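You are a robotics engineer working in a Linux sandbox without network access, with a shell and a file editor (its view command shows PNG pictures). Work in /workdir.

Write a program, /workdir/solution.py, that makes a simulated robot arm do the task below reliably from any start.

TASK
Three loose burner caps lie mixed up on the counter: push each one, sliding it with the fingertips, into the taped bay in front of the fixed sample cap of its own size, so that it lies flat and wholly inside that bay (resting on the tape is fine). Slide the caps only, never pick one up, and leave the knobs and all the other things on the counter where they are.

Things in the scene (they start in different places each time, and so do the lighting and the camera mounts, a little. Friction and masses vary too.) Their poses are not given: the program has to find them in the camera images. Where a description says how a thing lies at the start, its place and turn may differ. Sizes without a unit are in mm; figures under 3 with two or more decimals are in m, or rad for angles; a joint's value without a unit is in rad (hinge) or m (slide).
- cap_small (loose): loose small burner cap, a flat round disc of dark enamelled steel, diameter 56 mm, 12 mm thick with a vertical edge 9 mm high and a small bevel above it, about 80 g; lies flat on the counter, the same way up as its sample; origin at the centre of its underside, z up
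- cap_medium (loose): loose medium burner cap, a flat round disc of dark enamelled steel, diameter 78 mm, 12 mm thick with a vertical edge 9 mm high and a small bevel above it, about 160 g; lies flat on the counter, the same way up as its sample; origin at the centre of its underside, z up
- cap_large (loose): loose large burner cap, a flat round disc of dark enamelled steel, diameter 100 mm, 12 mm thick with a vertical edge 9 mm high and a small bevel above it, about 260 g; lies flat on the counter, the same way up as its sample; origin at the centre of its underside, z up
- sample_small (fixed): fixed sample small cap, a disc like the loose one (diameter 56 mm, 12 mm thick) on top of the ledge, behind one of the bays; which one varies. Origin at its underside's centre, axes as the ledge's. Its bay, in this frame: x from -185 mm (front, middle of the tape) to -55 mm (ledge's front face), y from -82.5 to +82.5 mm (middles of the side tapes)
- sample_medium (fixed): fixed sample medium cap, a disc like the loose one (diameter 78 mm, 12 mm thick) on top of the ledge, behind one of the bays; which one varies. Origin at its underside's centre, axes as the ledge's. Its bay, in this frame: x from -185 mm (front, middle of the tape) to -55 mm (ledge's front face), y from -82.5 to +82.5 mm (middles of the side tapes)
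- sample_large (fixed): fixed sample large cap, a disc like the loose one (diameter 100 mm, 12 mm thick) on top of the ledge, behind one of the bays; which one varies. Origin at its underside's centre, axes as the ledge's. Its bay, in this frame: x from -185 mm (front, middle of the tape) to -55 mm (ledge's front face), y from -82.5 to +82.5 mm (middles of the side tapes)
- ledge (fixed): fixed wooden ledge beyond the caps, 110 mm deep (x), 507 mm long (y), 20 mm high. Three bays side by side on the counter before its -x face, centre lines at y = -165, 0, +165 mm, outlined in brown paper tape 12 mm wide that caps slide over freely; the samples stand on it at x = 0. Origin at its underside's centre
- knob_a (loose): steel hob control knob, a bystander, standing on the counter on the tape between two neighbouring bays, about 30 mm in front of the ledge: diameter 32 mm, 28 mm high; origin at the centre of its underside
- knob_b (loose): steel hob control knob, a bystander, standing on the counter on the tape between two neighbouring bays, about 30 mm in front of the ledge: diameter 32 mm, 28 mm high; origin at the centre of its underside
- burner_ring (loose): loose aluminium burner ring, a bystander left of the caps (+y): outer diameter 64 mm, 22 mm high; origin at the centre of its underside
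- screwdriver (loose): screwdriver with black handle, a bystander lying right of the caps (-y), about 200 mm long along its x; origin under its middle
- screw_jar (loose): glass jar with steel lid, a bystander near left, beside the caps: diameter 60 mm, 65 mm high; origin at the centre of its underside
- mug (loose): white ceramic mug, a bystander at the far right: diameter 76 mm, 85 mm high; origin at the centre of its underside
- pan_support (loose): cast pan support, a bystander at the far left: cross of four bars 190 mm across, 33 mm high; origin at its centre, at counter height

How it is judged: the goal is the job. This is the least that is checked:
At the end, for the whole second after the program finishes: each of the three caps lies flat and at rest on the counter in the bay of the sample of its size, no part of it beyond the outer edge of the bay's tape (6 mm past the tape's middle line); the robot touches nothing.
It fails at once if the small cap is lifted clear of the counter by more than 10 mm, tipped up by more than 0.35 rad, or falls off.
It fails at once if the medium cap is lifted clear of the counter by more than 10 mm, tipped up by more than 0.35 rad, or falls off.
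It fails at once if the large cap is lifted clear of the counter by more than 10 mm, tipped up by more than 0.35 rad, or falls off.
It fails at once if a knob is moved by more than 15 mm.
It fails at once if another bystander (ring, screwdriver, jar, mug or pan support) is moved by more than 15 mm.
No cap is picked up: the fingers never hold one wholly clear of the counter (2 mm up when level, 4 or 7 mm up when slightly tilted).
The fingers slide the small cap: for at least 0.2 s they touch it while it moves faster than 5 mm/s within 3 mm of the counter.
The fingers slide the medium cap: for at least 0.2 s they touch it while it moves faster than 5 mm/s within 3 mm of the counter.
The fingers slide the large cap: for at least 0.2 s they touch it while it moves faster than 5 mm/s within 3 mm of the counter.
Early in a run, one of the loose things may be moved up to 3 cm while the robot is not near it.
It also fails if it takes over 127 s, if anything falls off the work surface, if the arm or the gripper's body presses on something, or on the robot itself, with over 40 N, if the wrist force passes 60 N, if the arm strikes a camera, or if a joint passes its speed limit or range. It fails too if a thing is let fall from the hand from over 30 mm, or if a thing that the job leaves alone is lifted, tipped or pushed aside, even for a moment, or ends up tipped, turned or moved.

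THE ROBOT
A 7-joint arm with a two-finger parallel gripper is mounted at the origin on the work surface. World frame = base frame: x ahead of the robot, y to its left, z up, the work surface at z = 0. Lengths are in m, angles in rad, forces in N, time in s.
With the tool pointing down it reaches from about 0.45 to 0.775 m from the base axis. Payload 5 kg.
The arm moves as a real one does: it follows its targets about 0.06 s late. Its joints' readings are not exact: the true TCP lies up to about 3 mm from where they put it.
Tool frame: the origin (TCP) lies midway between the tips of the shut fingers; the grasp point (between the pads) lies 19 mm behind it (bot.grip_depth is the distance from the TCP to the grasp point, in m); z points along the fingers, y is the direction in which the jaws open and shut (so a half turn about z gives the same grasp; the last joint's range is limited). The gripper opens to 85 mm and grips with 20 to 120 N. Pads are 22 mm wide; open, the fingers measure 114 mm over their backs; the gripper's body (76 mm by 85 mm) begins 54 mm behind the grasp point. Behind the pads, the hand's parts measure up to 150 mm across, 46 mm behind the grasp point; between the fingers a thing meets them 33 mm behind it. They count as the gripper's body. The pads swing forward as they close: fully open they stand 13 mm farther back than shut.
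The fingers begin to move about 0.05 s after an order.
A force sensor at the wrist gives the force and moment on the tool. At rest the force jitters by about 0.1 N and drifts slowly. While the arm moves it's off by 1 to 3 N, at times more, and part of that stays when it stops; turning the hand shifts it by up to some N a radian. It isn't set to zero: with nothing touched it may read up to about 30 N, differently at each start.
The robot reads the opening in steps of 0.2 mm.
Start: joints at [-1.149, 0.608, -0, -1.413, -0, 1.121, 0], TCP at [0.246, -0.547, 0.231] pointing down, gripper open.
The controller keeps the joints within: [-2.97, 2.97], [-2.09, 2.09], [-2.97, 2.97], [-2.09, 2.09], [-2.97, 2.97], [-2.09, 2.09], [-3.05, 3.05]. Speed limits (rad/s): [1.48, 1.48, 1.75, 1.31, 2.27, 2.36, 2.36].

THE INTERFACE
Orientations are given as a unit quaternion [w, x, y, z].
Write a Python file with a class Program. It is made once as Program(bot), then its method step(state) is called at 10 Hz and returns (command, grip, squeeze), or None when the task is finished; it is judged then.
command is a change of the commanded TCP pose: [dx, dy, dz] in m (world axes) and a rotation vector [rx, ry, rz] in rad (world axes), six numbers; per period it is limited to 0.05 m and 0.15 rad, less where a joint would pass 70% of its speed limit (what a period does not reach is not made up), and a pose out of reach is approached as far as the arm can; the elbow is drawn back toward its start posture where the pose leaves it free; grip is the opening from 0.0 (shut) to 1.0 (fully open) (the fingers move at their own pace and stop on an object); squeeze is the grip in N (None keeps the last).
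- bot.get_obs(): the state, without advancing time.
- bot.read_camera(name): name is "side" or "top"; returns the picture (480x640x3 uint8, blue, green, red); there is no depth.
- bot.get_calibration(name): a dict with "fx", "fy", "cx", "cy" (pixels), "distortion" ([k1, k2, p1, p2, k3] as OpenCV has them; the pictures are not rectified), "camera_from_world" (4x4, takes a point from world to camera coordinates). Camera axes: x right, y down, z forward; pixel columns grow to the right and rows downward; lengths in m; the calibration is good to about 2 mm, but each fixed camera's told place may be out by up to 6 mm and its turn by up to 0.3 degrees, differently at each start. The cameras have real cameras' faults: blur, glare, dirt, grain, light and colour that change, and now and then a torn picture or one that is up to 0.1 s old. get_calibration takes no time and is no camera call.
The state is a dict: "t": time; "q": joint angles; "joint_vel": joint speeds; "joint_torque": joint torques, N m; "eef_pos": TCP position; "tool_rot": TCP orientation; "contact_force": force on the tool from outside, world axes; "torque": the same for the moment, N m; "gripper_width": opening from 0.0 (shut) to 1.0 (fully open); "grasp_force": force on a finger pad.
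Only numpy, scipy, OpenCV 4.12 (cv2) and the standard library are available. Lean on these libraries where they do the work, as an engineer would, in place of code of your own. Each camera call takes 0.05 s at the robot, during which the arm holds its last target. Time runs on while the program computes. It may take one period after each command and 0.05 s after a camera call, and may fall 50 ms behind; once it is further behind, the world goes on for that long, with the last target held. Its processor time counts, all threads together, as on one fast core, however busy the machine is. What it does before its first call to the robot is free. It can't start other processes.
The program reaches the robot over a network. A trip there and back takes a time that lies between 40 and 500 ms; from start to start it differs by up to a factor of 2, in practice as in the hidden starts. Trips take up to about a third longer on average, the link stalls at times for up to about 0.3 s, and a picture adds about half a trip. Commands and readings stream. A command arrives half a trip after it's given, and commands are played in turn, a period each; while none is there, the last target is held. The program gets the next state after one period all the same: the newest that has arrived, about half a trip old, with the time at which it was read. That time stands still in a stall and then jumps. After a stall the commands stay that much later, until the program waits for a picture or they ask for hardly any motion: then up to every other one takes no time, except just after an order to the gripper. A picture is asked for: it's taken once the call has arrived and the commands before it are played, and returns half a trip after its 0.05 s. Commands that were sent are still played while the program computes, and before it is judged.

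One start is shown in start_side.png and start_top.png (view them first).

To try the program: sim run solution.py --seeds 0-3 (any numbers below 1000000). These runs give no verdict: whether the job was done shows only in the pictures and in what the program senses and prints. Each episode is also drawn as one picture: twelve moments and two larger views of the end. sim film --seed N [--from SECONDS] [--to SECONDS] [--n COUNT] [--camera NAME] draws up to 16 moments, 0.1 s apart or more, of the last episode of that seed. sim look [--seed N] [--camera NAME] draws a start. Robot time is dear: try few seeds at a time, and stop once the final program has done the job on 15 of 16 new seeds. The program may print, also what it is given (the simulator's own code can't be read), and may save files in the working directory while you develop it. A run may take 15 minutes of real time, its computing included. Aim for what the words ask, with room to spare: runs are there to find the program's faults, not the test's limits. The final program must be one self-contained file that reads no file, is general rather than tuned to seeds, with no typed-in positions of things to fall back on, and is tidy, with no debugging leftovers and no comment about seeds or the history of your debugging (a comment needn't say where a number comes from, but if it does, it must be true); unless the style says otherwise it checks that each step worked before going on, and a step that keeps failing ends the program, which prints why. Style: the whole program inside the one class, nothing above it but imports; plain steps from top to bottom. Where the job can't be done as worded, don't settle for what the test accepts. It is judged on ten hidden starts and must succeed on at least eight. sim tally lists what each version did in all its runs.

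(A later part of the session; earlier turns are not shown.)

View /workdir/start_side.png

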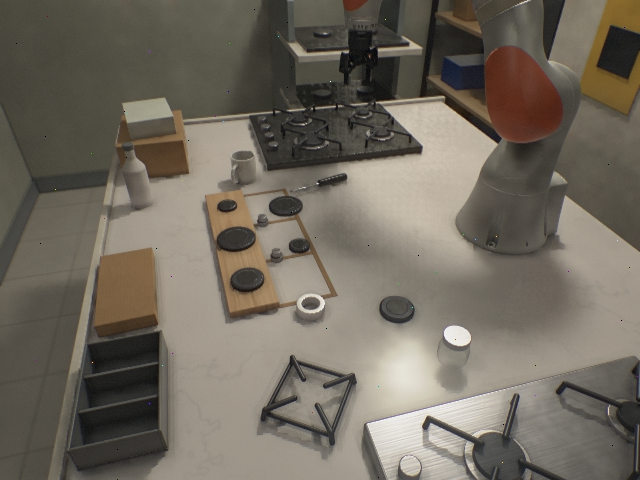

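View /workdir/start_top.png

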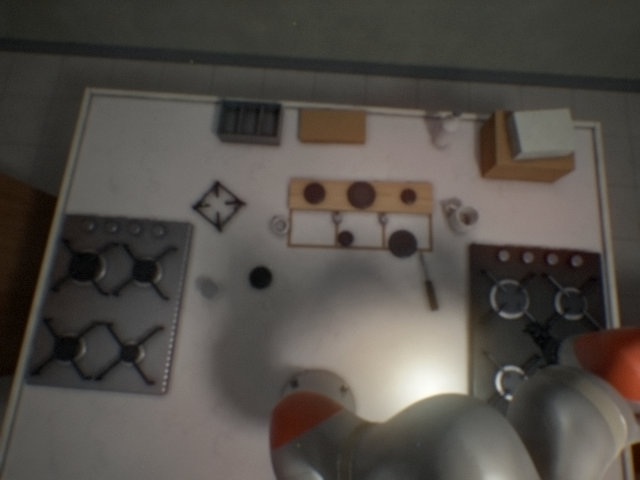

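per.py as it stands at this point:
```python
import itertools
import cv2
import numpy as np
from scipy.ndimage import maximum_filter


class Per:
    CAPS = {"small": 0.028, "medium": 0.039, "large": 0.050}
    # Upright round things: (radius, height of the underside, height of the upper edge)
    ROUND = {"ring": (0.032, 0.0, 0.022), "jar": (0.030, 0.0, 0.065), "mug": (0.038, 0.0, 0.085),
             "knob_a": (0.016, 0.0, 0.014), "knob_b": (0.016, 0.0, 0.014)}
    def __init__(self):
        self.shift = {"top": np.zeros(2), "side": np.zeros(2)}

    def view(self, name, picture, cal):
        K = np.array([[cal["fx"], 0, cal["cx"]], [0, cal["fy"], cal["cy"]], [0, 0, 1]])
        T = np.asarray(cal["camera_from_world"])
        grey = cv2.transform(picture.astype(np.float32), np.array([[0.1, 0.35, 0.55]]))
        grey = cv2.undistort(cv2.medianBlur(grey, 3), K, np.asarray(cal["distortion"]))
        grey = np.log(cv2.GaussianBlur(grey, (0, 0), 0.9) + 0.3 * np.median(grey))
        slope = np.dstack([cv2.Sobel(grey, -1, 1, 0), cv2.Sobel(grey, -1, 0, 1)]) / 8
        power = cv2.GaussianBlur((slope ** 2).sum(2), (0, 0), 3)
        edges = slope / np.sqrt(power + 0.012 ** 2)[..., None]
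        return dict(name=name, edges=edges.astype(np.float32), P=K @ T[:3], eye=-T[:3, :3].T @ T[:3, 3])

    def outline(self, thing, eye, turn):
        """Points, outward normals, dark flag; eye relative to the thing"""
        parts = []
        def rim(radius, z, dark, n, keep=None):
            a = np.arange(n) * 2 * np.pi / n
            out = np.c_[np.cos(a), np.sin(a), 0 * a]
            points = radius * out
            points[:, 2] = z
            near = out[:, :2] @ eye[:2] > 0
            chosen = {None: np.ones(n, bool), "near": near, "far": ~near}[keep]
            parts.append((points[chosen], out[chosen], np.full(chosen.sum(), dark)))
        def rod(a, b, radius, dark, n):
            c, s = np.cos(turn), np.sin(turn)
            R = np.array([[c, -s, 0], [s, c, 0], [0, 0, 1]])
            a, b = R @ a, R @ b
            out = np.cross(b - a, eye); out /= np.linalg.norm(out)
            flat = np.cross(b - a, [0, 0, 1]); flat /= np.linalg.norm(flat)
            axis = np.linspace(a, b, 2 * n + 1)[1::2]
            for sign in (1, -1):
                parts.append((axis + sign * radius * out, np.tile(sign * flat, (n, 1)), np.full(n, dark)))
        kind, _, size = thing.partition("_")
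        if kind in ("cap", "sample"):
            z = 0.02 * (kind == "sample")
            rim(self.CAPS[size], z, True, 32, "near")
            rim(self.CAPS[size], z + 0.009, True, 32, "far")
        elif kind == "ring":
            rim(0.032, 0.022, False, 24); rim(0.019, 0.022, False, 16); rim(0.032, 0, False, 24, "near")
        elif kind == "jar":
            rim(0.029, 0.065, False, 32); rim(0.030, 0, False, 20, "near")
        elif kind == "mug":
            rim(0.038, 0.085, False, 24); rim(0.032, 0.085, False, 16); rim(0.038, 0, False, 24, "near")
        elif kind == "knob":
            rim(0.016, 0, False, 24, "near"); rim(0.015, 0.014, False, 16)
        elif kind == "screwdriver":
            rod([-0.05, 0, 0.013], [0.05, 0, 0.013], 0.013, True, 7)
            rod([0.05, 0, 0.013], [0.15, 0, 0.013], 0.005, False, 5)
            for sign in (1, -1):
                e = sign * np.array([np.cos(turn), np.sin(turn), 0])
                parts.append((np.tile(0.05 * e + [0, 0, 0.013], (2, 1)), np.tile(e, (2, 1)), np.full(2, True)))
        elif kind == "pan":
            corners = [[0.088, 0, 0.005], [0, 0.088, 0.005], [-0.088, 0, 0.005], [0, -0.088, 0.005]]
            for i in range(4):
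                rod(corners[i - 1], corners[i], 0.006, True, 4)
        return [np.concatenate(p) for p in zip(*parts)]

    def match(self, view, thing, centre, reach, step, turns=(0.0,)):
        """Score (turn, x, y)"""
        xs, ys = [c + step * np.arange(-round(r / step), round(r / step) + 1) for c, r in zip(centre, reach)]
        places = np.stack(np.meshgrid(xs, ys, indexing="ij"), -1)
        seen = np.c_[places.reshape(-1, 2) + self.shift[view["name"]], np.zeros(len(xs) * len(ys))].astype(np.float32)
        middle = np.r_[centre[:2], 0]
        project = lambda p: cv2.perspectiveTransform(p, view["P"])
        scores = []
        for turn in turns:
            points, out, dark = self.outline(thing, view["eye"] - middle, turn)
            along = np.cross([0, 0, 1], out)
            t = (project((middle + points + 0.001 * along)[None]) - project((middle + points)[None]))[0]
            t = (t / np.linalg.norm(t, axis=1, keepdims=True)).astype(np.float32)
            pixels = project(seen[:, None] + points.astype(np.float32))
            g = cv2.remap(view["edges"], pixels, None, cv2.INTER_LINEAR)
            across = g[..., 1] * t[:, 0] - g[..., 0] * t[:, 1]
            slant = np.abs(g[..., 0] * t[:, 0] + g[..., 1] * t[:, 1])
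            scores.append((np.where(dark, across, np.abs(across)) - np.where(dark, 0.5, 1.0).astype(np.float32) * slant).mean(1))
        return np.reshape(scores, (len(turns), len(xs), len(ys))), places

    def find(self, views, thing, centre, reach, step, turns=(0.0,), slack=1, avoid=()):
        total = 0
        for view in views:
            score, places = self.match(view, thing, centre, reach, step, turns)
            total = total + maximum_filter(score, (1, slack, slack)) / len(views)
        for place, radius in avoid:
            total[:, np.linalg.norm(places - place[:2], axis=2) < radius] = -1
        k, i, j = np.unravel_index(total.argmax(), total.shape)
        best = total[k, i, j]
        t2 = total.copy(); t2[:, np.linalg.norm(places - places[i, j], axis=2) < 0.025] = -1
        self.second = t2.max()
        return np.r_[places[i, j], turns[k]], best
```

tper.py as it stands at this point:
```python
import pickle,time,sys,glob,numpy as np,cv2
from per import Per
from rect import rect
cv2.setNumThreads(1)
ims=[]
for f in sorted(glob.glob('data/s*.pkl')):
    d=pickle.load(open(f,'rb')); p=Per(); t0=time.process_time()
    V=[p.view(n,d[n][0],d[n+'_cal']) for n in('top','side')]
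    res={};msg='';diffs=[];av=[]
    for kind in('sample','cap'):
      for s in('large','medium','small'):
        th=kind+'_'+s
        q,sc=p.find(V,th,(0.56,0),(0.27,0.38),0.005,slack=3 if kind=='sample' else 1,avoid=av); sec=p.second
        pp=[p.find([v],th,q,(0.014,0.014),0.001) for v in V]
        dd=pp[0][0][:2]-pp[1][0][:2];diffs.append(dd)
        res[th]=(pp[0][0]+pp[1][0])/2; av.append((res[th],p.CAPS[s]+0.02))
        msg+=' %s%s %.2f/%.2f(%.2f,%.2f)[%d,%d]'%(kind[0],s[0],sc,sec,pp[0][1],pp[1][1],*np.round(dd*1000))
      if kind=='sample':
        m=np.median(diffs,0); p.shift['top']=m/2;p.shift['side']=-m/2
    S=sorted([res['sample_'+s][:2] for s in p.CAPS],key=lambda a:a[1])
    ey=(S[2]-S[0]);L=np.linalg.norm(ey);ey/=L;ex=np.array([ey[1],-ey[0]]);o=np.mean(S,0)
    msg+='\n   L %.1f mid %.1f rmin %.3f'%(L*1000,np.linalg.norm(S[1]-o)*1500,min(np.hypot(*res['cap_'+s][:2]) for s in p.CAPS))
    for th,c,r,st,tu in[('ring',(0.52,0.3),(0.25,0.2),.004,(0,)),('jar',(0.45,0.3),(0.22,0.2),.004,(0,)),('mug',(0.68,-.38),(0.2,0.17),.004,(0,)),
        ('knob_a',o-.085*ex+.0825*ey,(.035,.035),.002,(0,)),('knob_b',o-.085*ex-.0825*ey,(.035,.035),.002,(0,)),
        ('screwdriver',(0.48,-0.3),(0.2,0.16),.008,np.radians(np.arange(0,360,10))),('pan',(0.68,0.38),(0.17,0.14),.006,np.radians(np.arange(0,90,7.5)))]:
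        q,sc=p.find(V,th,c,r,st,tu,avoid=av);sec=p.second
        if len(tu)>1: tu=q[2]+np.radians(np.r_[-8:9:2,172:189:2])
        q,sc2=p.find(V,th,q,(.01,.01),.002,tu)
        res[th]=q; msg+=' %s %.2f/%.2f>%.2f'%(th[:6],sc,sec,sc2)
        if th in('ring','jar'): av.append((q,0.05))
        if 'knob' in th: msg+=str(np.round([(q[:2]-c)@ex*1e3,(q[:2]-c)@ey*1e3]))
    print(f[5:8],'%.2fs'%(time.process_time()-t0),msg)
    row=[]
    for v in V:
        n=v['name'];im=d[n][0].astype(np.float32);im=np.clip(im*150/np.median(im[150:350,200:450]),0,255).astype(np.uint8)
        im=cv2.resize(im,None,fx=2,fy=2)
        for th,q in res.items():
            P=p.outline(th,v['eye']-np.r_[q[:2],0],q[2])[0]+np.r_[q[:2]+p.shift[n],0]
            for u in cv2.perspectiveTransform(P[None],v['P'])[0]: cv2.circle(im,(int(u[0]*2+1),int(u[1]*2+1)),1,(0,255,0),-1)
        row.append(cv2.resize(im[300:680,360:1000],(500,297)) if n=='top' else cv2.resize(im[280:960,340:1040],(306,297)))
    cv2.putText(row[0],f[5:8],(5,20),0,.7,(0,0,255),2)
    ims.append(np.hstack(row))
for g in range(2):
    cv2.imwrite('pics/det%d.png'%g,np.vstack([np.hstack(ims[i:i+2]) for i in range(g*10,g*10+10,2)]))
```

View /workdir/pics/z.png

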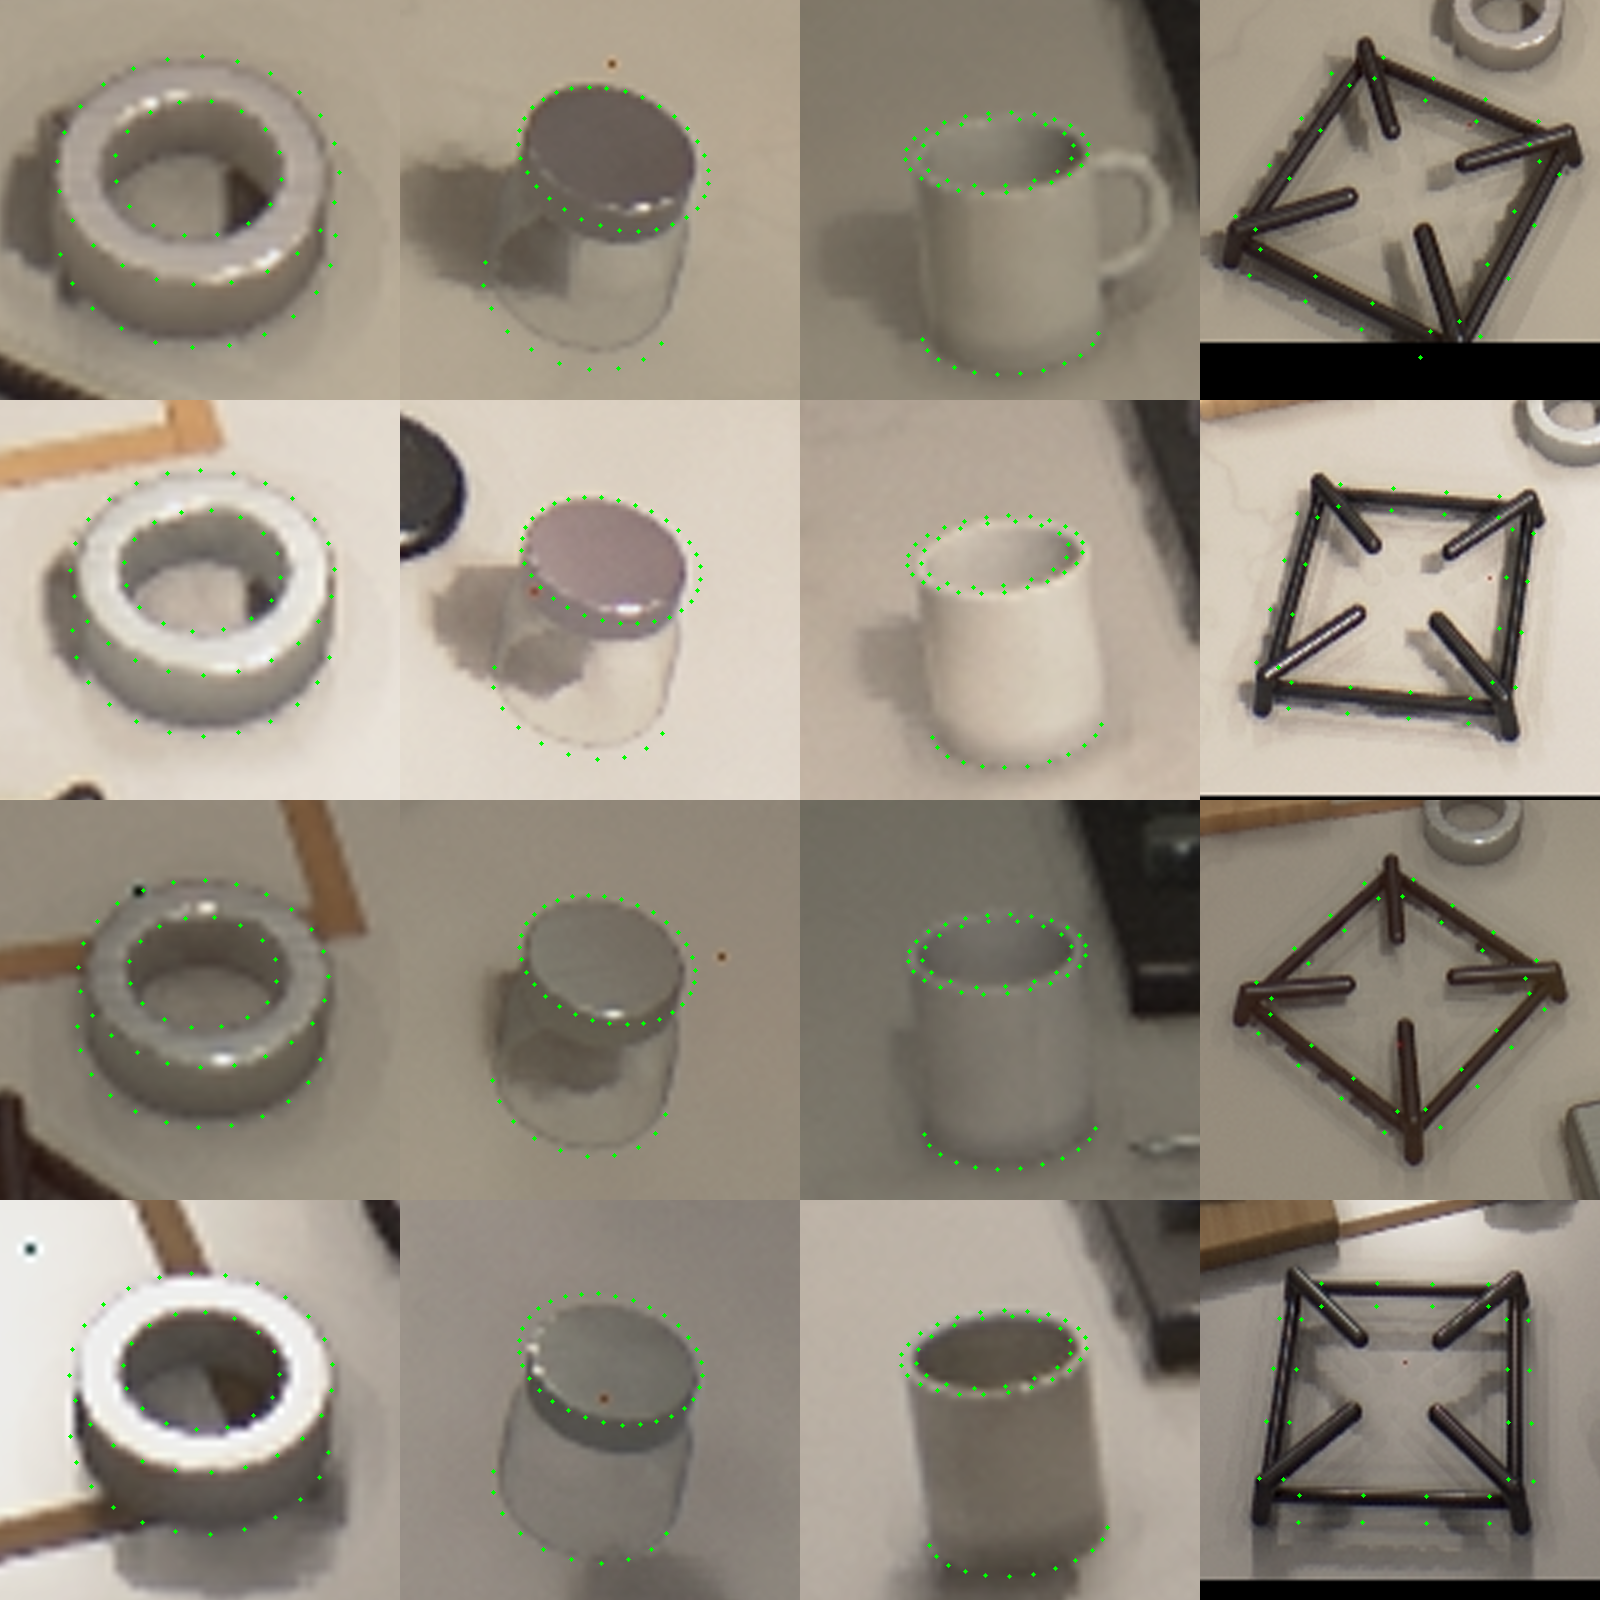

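```bash
cd /workdir; cat > fitm.py <<'E'
import pickle,glob,numpy as np,cv2,re
src=open('per.py').read()
src=src.replace('rim(0.032, 0.022, False, 24); rim(0.019, 0.022, False, 16); rim(0.032, 0, False, 24, "near")','rim(Q[0], Q[1], False, 24); rim(Q[2], Q[1], False, 20); rim(Q[3], Q[4], False, 24, "near")')
src=src.replace('rim(0.029, 0.065, False, 32); rim(0.030, 0, False, 20, "near")','rim(Q[5], Q[6], False, 32); rim(Q[5], Q[7], False, 24, "near"); rim(Q[8], Q[9], False, 16, "near")')
src=src.replace('0.088','Q[10]').replace('0.005]','Q[11]]').replace('corners[i], 0.006','corners[i], Q[12]')
src=src.replace('rim(0.016, 0, False, 24, "near"); rim(0.015, 0.014, False, 16)','rim(Q[13], Q[14], False, 24, "near"); rim(Q[15], Q[16], False, 16)')
src=src.replace('0.013], 0.013, True, 7','0.013], Q[17], True, 7').replace('0.013], 0.005, False, 5','0.013], Q[18], False, 5').replace('0.05 * e','Q[19] * e')
Q=np.array([31,22,19,31,1, 27,65,55,30,3, 88,12,6, 16,0,15,14, 13,5,50])/1000
exec(src)
D=[]
for f in sorted(glob.glob('data/s*.pkl')):
    if '12' in f: continue
    d=pickle.load(open(f,'rb')); p=Per()
    V=[p.view(n,d[n][0],d[n+'_cal']) for n in('top','side')];res={};diffs=[]
    for s in p.CAPS:
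        th='sample_'+s
        q,sc=p.find(V,th,(0.72,0),(0.12,0.38),0.005,slack=3)
        pp=[p.find([v],th,q,(0.014,0.014),0.001)[0] for v in V];diffs.append((pp[0]-pp[1])[:2]);res[th]=(pp[0]+pp[1])/2
    m=np.median(diffs,0); p.shift['top']=m/2;p.shift['side']=-m/2
    S=sorted([res['sample_'+s][:2] for s in p.CAPS],key=lambda a:a[1])
    ey=(S[2]-S[0]);ey/=np.linalg.norm(ey);ex=np.array([ey[1],-ey[0]]);o=np.mean(S,0)
    for th,c,r,st,tu in[('ring',(0.52,0.33),(0.15,0.1),.004,(0,)),('jar',(0.37,0.37),(0.09,0.07),.004,(0,)),('knob_a',o-.085*ex+.0825*ey,(.01,.01),.002,(0,)),
        ('screwdriver',(0.48,-0.3),(0.2,0.16),.008,np.radians(np.arange(-40,50,5))),('pan',(0.68,0.38),(0.17,0.14),.006,np.radians(np.arange(0,90,5)))]:
        q,sc=p.find(V,th,c,r,st,tu)
        if len(tu)>1: tu=q[2]+np.radians(np.r_[-4:5:1])
        res[th]=p.find(V,th,q,(.01,.01),.002,tu)[0]
    D.append((p,V,res))
print(np.round([r['jar'][:2] for _,_,r in D],3).tolist())
def sc(th): return np.mean([p.find(V,th,r[th],(.008,.008),.001,(r[th][2],))[1] for p,V,r in D])
for th,idx in[('ring',range(5)),('jar',range(5,10)),('pan',range(10,13)),('knob_a',range(13,17)),('screwdriver',range(17,20))]:
    b=b0=sc(th)
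    for it in range(8):
        for i in idx:
            for dl in(.001,-.001,.003,-.003):
                Q[i]+=dl;s=sc(th)
                if s>b:b=s
                else:Q[i]-=dl
    print(th,b0,b,np.round(Q[list(idx)]*1000))
E
python3 fitm.py
```

```bash
cd /workdir; cat > mech.py <<'E'
import numpy as np, cv2, pickle
from scipy.spatial.transform import Rotation as Rot
class Program:
    def __init__(s,bot):
        s.bot=bot; s.g=s.run(); s.grip=1.0; s.log=[]
    def step(s,state):
        s.s=state
        c=next(s.g,None)
        return None if c is None else (c,s.grip,None)
    def pose(s):
        return np.array(s.s['eef_pos']),Rot.from_quat(s.s['tool_rot'],scalar_first=True)
    def go(s,az,r,z,yaw,tilt=0,T=1.5):
        p,R=s.pose(); a0=np.array([np.arctan2(p[1],p[0]),np.hypot(*p[:2]),p[2]]);a1=np.array([az,r,z])
        R1=Rot.from_euler('ZYX',[yaw,tilt,np.pi]); rv=(R1*R.inv()).as_rotvec(); n=int(T*10); u0=0;t0=s.s['t']
        for i in range(1,n+1):
            u=(1-np.cos(np.pi*i/n))/2; a=a0+(a1-a0)*u; q=np.array([a[1]*np.cos(a[0]),a[1]*np.sin(a[0]),a[2]])
            yield np.r_[q-p,rv*(u-u0)]; p=q;u0=u
        e=[]
        for i in range(9):
            yield np.zeros(6)
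            e.append(round(1000*np.linalg.norm(s.pose()[0]-p),1))
        print('go t',round(s.s['t'],2),e,np.round((s.pose()[0]-p)*1000,2),np.round((s.pose()[1]*R1.inv()).as_rotvec(),4),np.round(s.s['q'],2),np.round(np.abs(s.s['joint_vel']).max(),4),round(s.s['gripper_width'],3))
    def touch(s):
        f0=np.array(s.s['contact_force']);out=[]
        for i in range(40):
            yield np.r_[0,0,-0.0003,0,0,0]
            f=s.s['contact_force']-f0;out.append((round(s.s['eef_pos'][2]*1000,2),round(f[2],1)))
            if f[2]>5:break
        for i in range(6):
            yield np.zeros(6)
            f=s.s['contact_force']-f0;out.append((round(s.s['eef_pos'][2]*1000,2),round(f[2],1)))
        print('touch sent',(len(out)-6)*.3,[(float(a),float(b)) for a,b in out[::4]+out[-11:]])
        for i in range(3): yield np.r_[0,0,0.005,0,0,0]
        for i in range(6): yield np.zeros(6)
    def pic(s,k):
        cv2.imwrite('/workdir/pics/m_%s.png'%k,np.hstack([s.bot.read_camera('top'),s.bot.read_camera('side')]))
    def run(s):
        s.grip=36/85
        yield from s.go(-.8,.45,.13,-.8); s.pic('a')
        yield from s.go(-.12,.44,.13,0); s.pic('b')
        yield from s.go(-.12,.44,.008,0)
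        yield from s.touch()
        s.grip=62/85
        yield from s.go(-.12,.44,.003,0,T=.5)
        yield from s.touch()
        yield from s.go(-.12,.35,.02,-.12,tilt=.28)
        yield from s.go(-.12,.35,.006,-.12,tilt=.28,T=.6); s.pic('c')
        yield from s.touch()
        yield from s.go(-.12,.44,.13,0)
        yield from s.go(.9,.45,.13,.9,T=2); s.pic('d')
E
sim run mech.py --seeds 10; python3 -c "
import cv2,numpy as np
cv2.imwrite('pics/z.png',np.vstack([cv2.imread('pics/m_%s.png'%k) for k in 'abcd']))"
```

View /workdir/pics/z.png

```text
[[0.388, 0.396], [0.394, 0.352], [0.384, 0.394], [0.378, 0.372], [0.352, 0.38], [0.326, 0.356], [0.35, 0.372], [0.338, 0.382], [0.388, 0.328], [0.424, 0.348], [0.38, 0.352], [0.354, 0.352], [0.388, 0.348], [0.406, 0.346], [0.396, 0.336], [0.368, 0.372], [0.368, 0.402], [0.334, 0.358], [0.432, 0.416]]
ring 0.7528633 0.75657606 [31. 22. 20. 30.  0.]
jar 0.7716553 0.8415131 [25. 67. 51. 31.  6.]
pan 0.6627774 0.84876454 [84. 17.  5.]
knob_a 0.56562376 0.59192014 [16.  0. 19. 18.]
screwdriver 1.0181706 1.0457429 [12.  6. 51.]
```

```text
seed 10: stopped at 13.56 s: the force at the wrist passed 60 N (13.56 s)
  peaks (forces smoothed over 0.04 s; joint_speed as a share of its limit): {'wrist_N': 60.42, 'joint_speed': 0.44}
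  printed:
    go t 2.25 [np.float64(25.2), np.float64(13.0), np.float64(4.2), np.float64(0.1), np.float64(0.1), np.float64(0.0), np.float64(0.0), np.float64(0.0), np.float64(0.0)] [-0.01  0.01  0.  ] [ 0.  0. -0.] [-0.87  0.47  0.09 -1.97 -0.06  0.71  0.05] 0.0006 0.423
    go t 5.72 [np.float64(54.8), np.float64(54.8), np.float64(3.8), np.float64(3.1), np.float64(2.5), np.float64(0.1), np.float64(0.0), np.float64(0.0), np.float64(0.0)] [0. 0. 0.] [ 0. -0.  0.] [-0.33  0.47  0.26 -1.99 -0.18  0.7   0.04] 0.0851 0.423
    go t 9.26 [np.float64(15.5), np.float64(7.6), np.float64(3.1), np.float64(0.4), np.float64(0.1), np.float64(0.0), np.float64(0.0), np.float64(0.0), np.float64(0.0)] [0.   0.   0.01] [-0. -0.  0.] [-0.22  0.73  0.12 -2.   -0.19  0.42  0.05] 0.0015 0.423
seed 10 drawn, picture: /workdir/pics/film_21_10.png
1 run
[ WARN:0@0.027] global loadsave.cpp:275 findDecoder imread_('pics/m_c.png'): can't open/read file: check file path/integrity
[ WARN:0@0.027] global loadsave.cpp:275 findDecoder imread_('pics/m_d.png'): can't open/read file: check file path/integrity
Traceback (most recent call last):
  File "<string>", line 3, in <module>
    cv2.imwrite('pics/z.png',np.vstack([cv2.imread('pics/m_%s.png'%k) for k in 'abcd']))
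                             ~~~~~~~~~^^^^^^^^^^^^^^^^^^^^^^^^^^^^^^^^^^^^^^^^^^^^^^^^^
ValueError: all the input arrays must have same number of dimensions, but the array at index 0 has 3 dimension(s) and the array at index 2 has 2 dimension(s)
```

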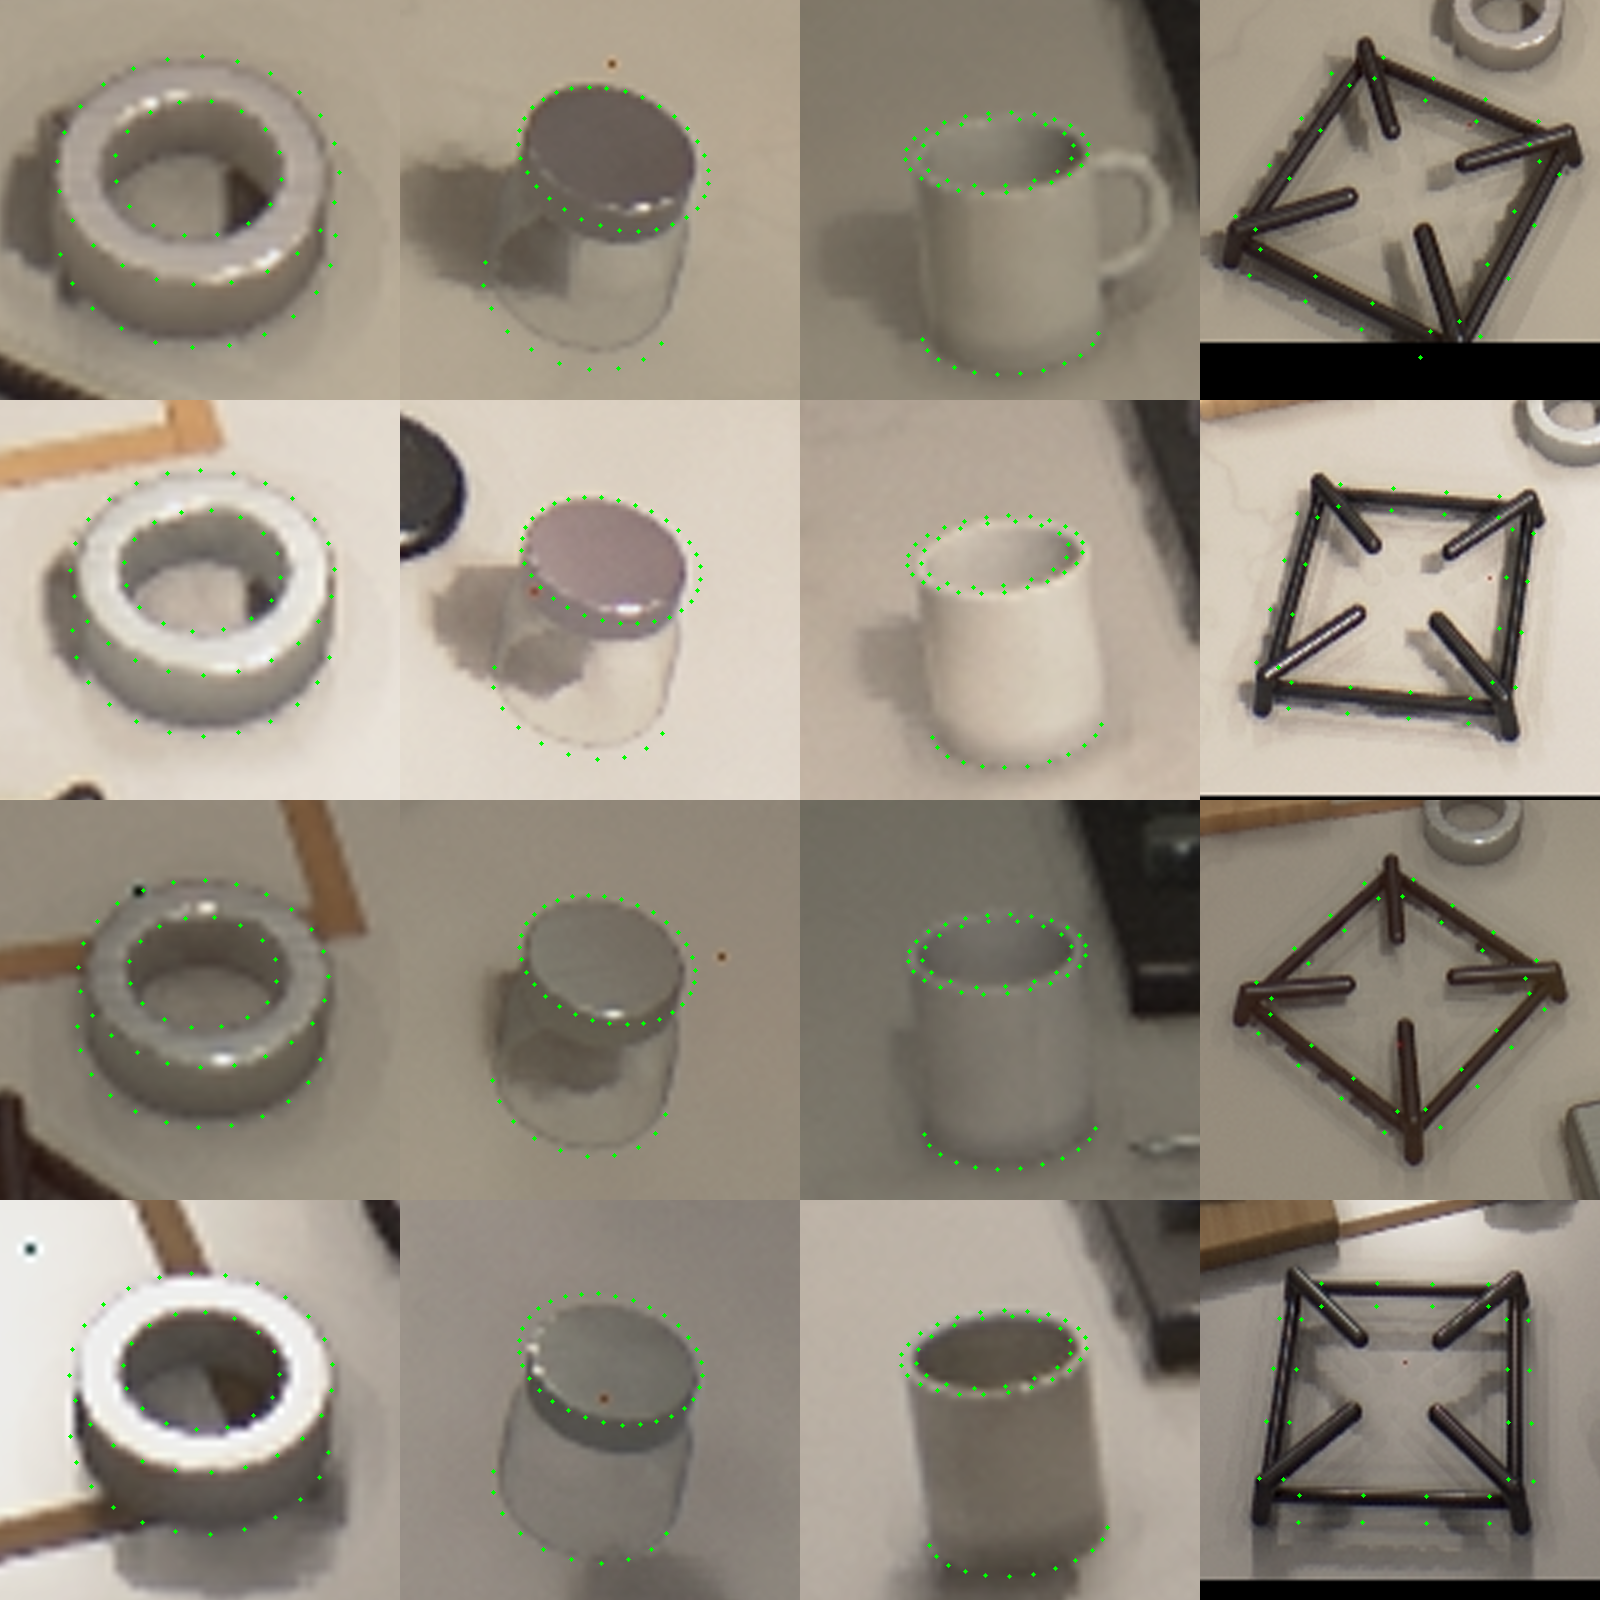

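```bash
cd /workdir; python3 - <<'E'
s=open('mech.py').read()
a=s.index('    def touch'); b=s.index('    def pic')
s=s[:a]+'''    def touch(s):
        f0=np.array(s.s['contact_force']);out=[]
        for i in range(14):
            yield np.r_[0,0,-0.0005,0,0,0]
            for k in range(5): yield np.zeros(6)
            f=s.s['contact_force']-f0;out.append((round(s.s['eef_pos'][2]*1000,2),round(f[2],1)))
            if f[2]>3:break
        print('touch',[(float(a),float(b)) for a,b in out])
        for i in range(3): yield np.r_[0,0,0.005,0,0,0]
        for i in range(6): yield np.zeros(6)
'''+s[b:s.index('    def run')]+'''    def run(s):
        s.grip=36/85
        yield from s.go(-.12,.44,.13,0,T=2)
        yield from s.go(-.12,.44,.002,0)
        yield from s.touch()
        s.grip=62/85
        yield from s.go(-.12,.44,-.003,0,T=.5)
        yield from s.touch()
        yield from s.go(-.12,.35,.02,-.12,tilt=.28)
        yield from s.go(-.12,.35,.001,-.12,tilt=.28,T=.6); s.pic('c')
        yield from s.touch()
        yield from s.go(-.12,.44,.13,0)
        yield from s.go(.9,.45,.13,.9,T=2); s.pic('d')
'''
s=s.replace("e.append(round(1000*np.linalg.norm(s.pose()[0]-p),1))","e.append(float(round(1000*np.linalg.norm(s.pose()[0]-p),1)))")
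open('mech.py','w').write(s)
E
sim run mech.py --seeds 10; python3 -c "
import cv2,numpy as np
cv2.imwrite('pics/z.png',np.vstack([cv2.imread('pics/m_%s.png'%k) for k in 'abcd']))"
```

View /workdir/pics/z.png

```text
seed 10: ran (40.26 s)
  peaks (forces smoothed over 0.04 s; joint_speed as a share of its limit): {'wrist_N': 25.96, 'joint_speed': 0.44}
  printed:
    go t 2.73 [26.6, 15.1, 3.6, 0.1, 0.1, 0.0, 0.0, 0.0, 0.0] [-0.    0.01  0.01] [-0. -0.  0.] [-0.36  0.47  0.29 -1.99 -0.2   0.7   0.06] 0.0013 0.423
    go t 5.15 [14.1, 8.5, 2.2, 0.2, 0.1, 0.0, 0.0, 0.0, 0.0] [-0.01 -0.   -0.01] [ 0.  0. -0.] [-0.24  0.75  0.14 -2.   -0.25  0.41  0.09] 0.001 0.423
    touch [(1.49, 0.5), (0.99, 0.4), (0.49, 0.2), (-0.01, 0.5), (-0.52, 0.5), (-1.01, 0.7), (-1.51, 0.1), (-2.01, 0.4), (-2.47, 3.3)]
    go t 12.83 [11.3, 7.5, 3.5, 0.3, 0.2, 0.1, 0.1, 0.1, 0.1] [-0.05  0.01 -0.06] [0.     0.0001 0.0001] [-0.2   0.76  0.09 -2.   -0.17  0.4   0.02] 0.0005 0.73
    touch [(-3.55, -0.2), (-4.06, 0.1), (-4.55, -0.3), (-5.06, -0.2), (-5.57, -0.4), (-6.06, -0.5), (-6.56, -0.4), (-7.05, 0.5), (-7.26, 25.0)]
    go t 21.55 [12.1, 8.1, 1.6, 0.3, 0.0, 0.0, 0.0, 0.0, 0.0] [-0.02  0.01 -0.02] [0.     0.0001 0.    ] [-0.16  0.72  0.04 -2.02 -0.04  0.68  0.04] 0.0011 0.73
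    go t 23.01 [12.1, 5.8, 3.1, 0.8, 0.1, 0.0, 0.0, 0.0, 0.0] [-0. -0. -0.] [ 0. -0. -0.] [-0.15  0.77  0.04 -2.01 -0.04  0.64  0.04] 0.0007 0.73
    touch [(0.5, 0.2), (0.0, 0.0), (-0.5, 0.1), (-1.0, 0.0), (-1.5, 0.0), (-2.01, 0.2), (-2.51, 0.1), (-2.98, -0.4), (-3.5, 0.0), (-4.01, 0.0), (-4.5, -0.1), (-4.91, 7.6)]
    go t 34.71 [21.7, 8.1, 3.8, 0.5, 0.0, 0.0, 0.0, 0.0, 0.0] [-0.02  0.01 -0.02] [ 0.      0.0001 -0.    ] [-0.16  0.46  0.05 -1.99 -0.04  0.69 -0.09] 0.0014 0.73
    go t 37.61 [41.5, 15.1, 4.5, 1.6, 0.1, 0.0, 0.0, 0.0, 0.0] [0.01 0.01 0.01] [ 0. -0. -0.] [ 0.71  0.48  0.24 -1.97 -0.17  0.71  0.14] 0.0719 0.73
seed 10 drawn, picture: /workdir/pics/film_22_10.png
1 run
```

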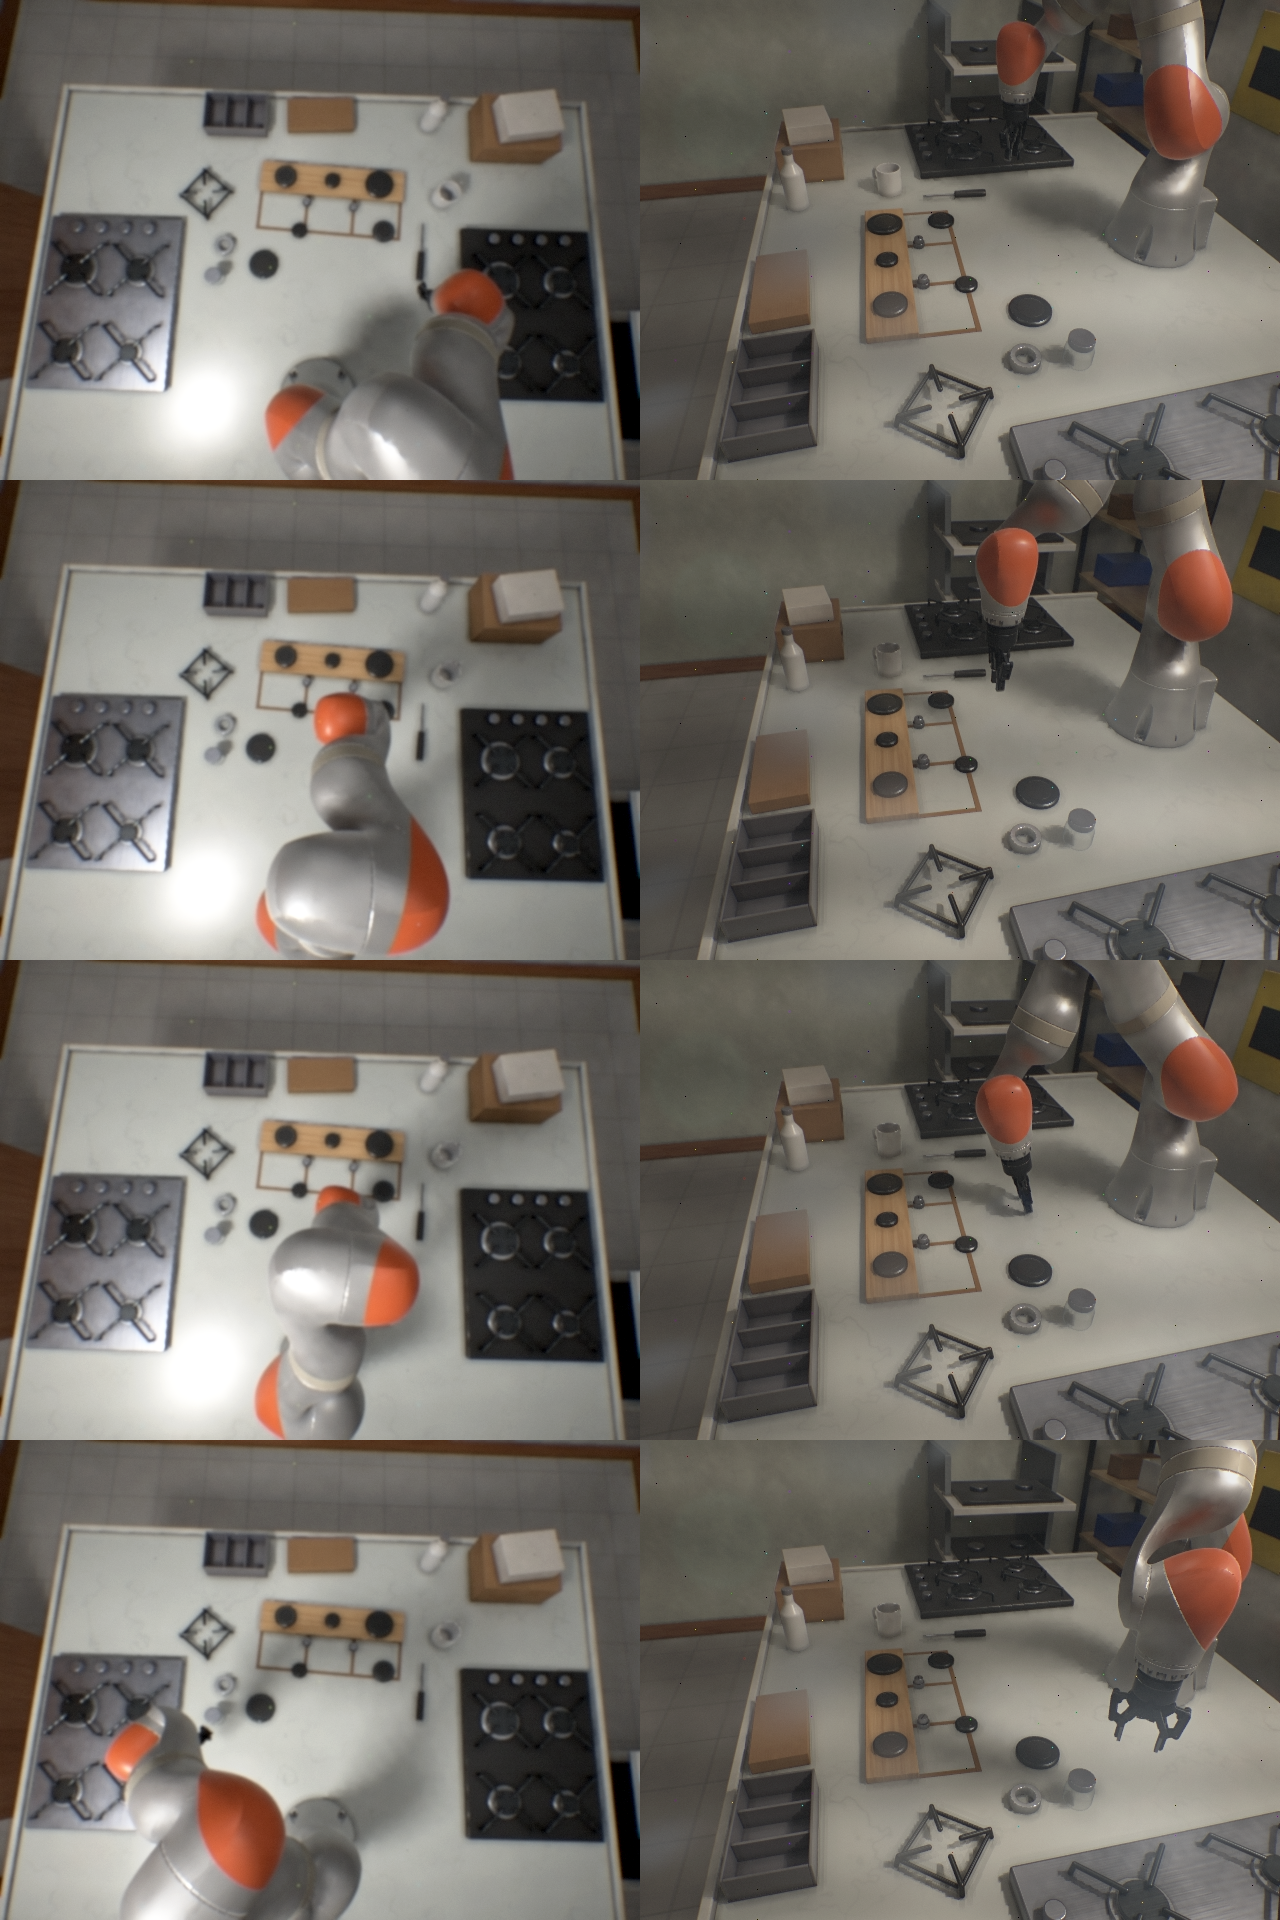

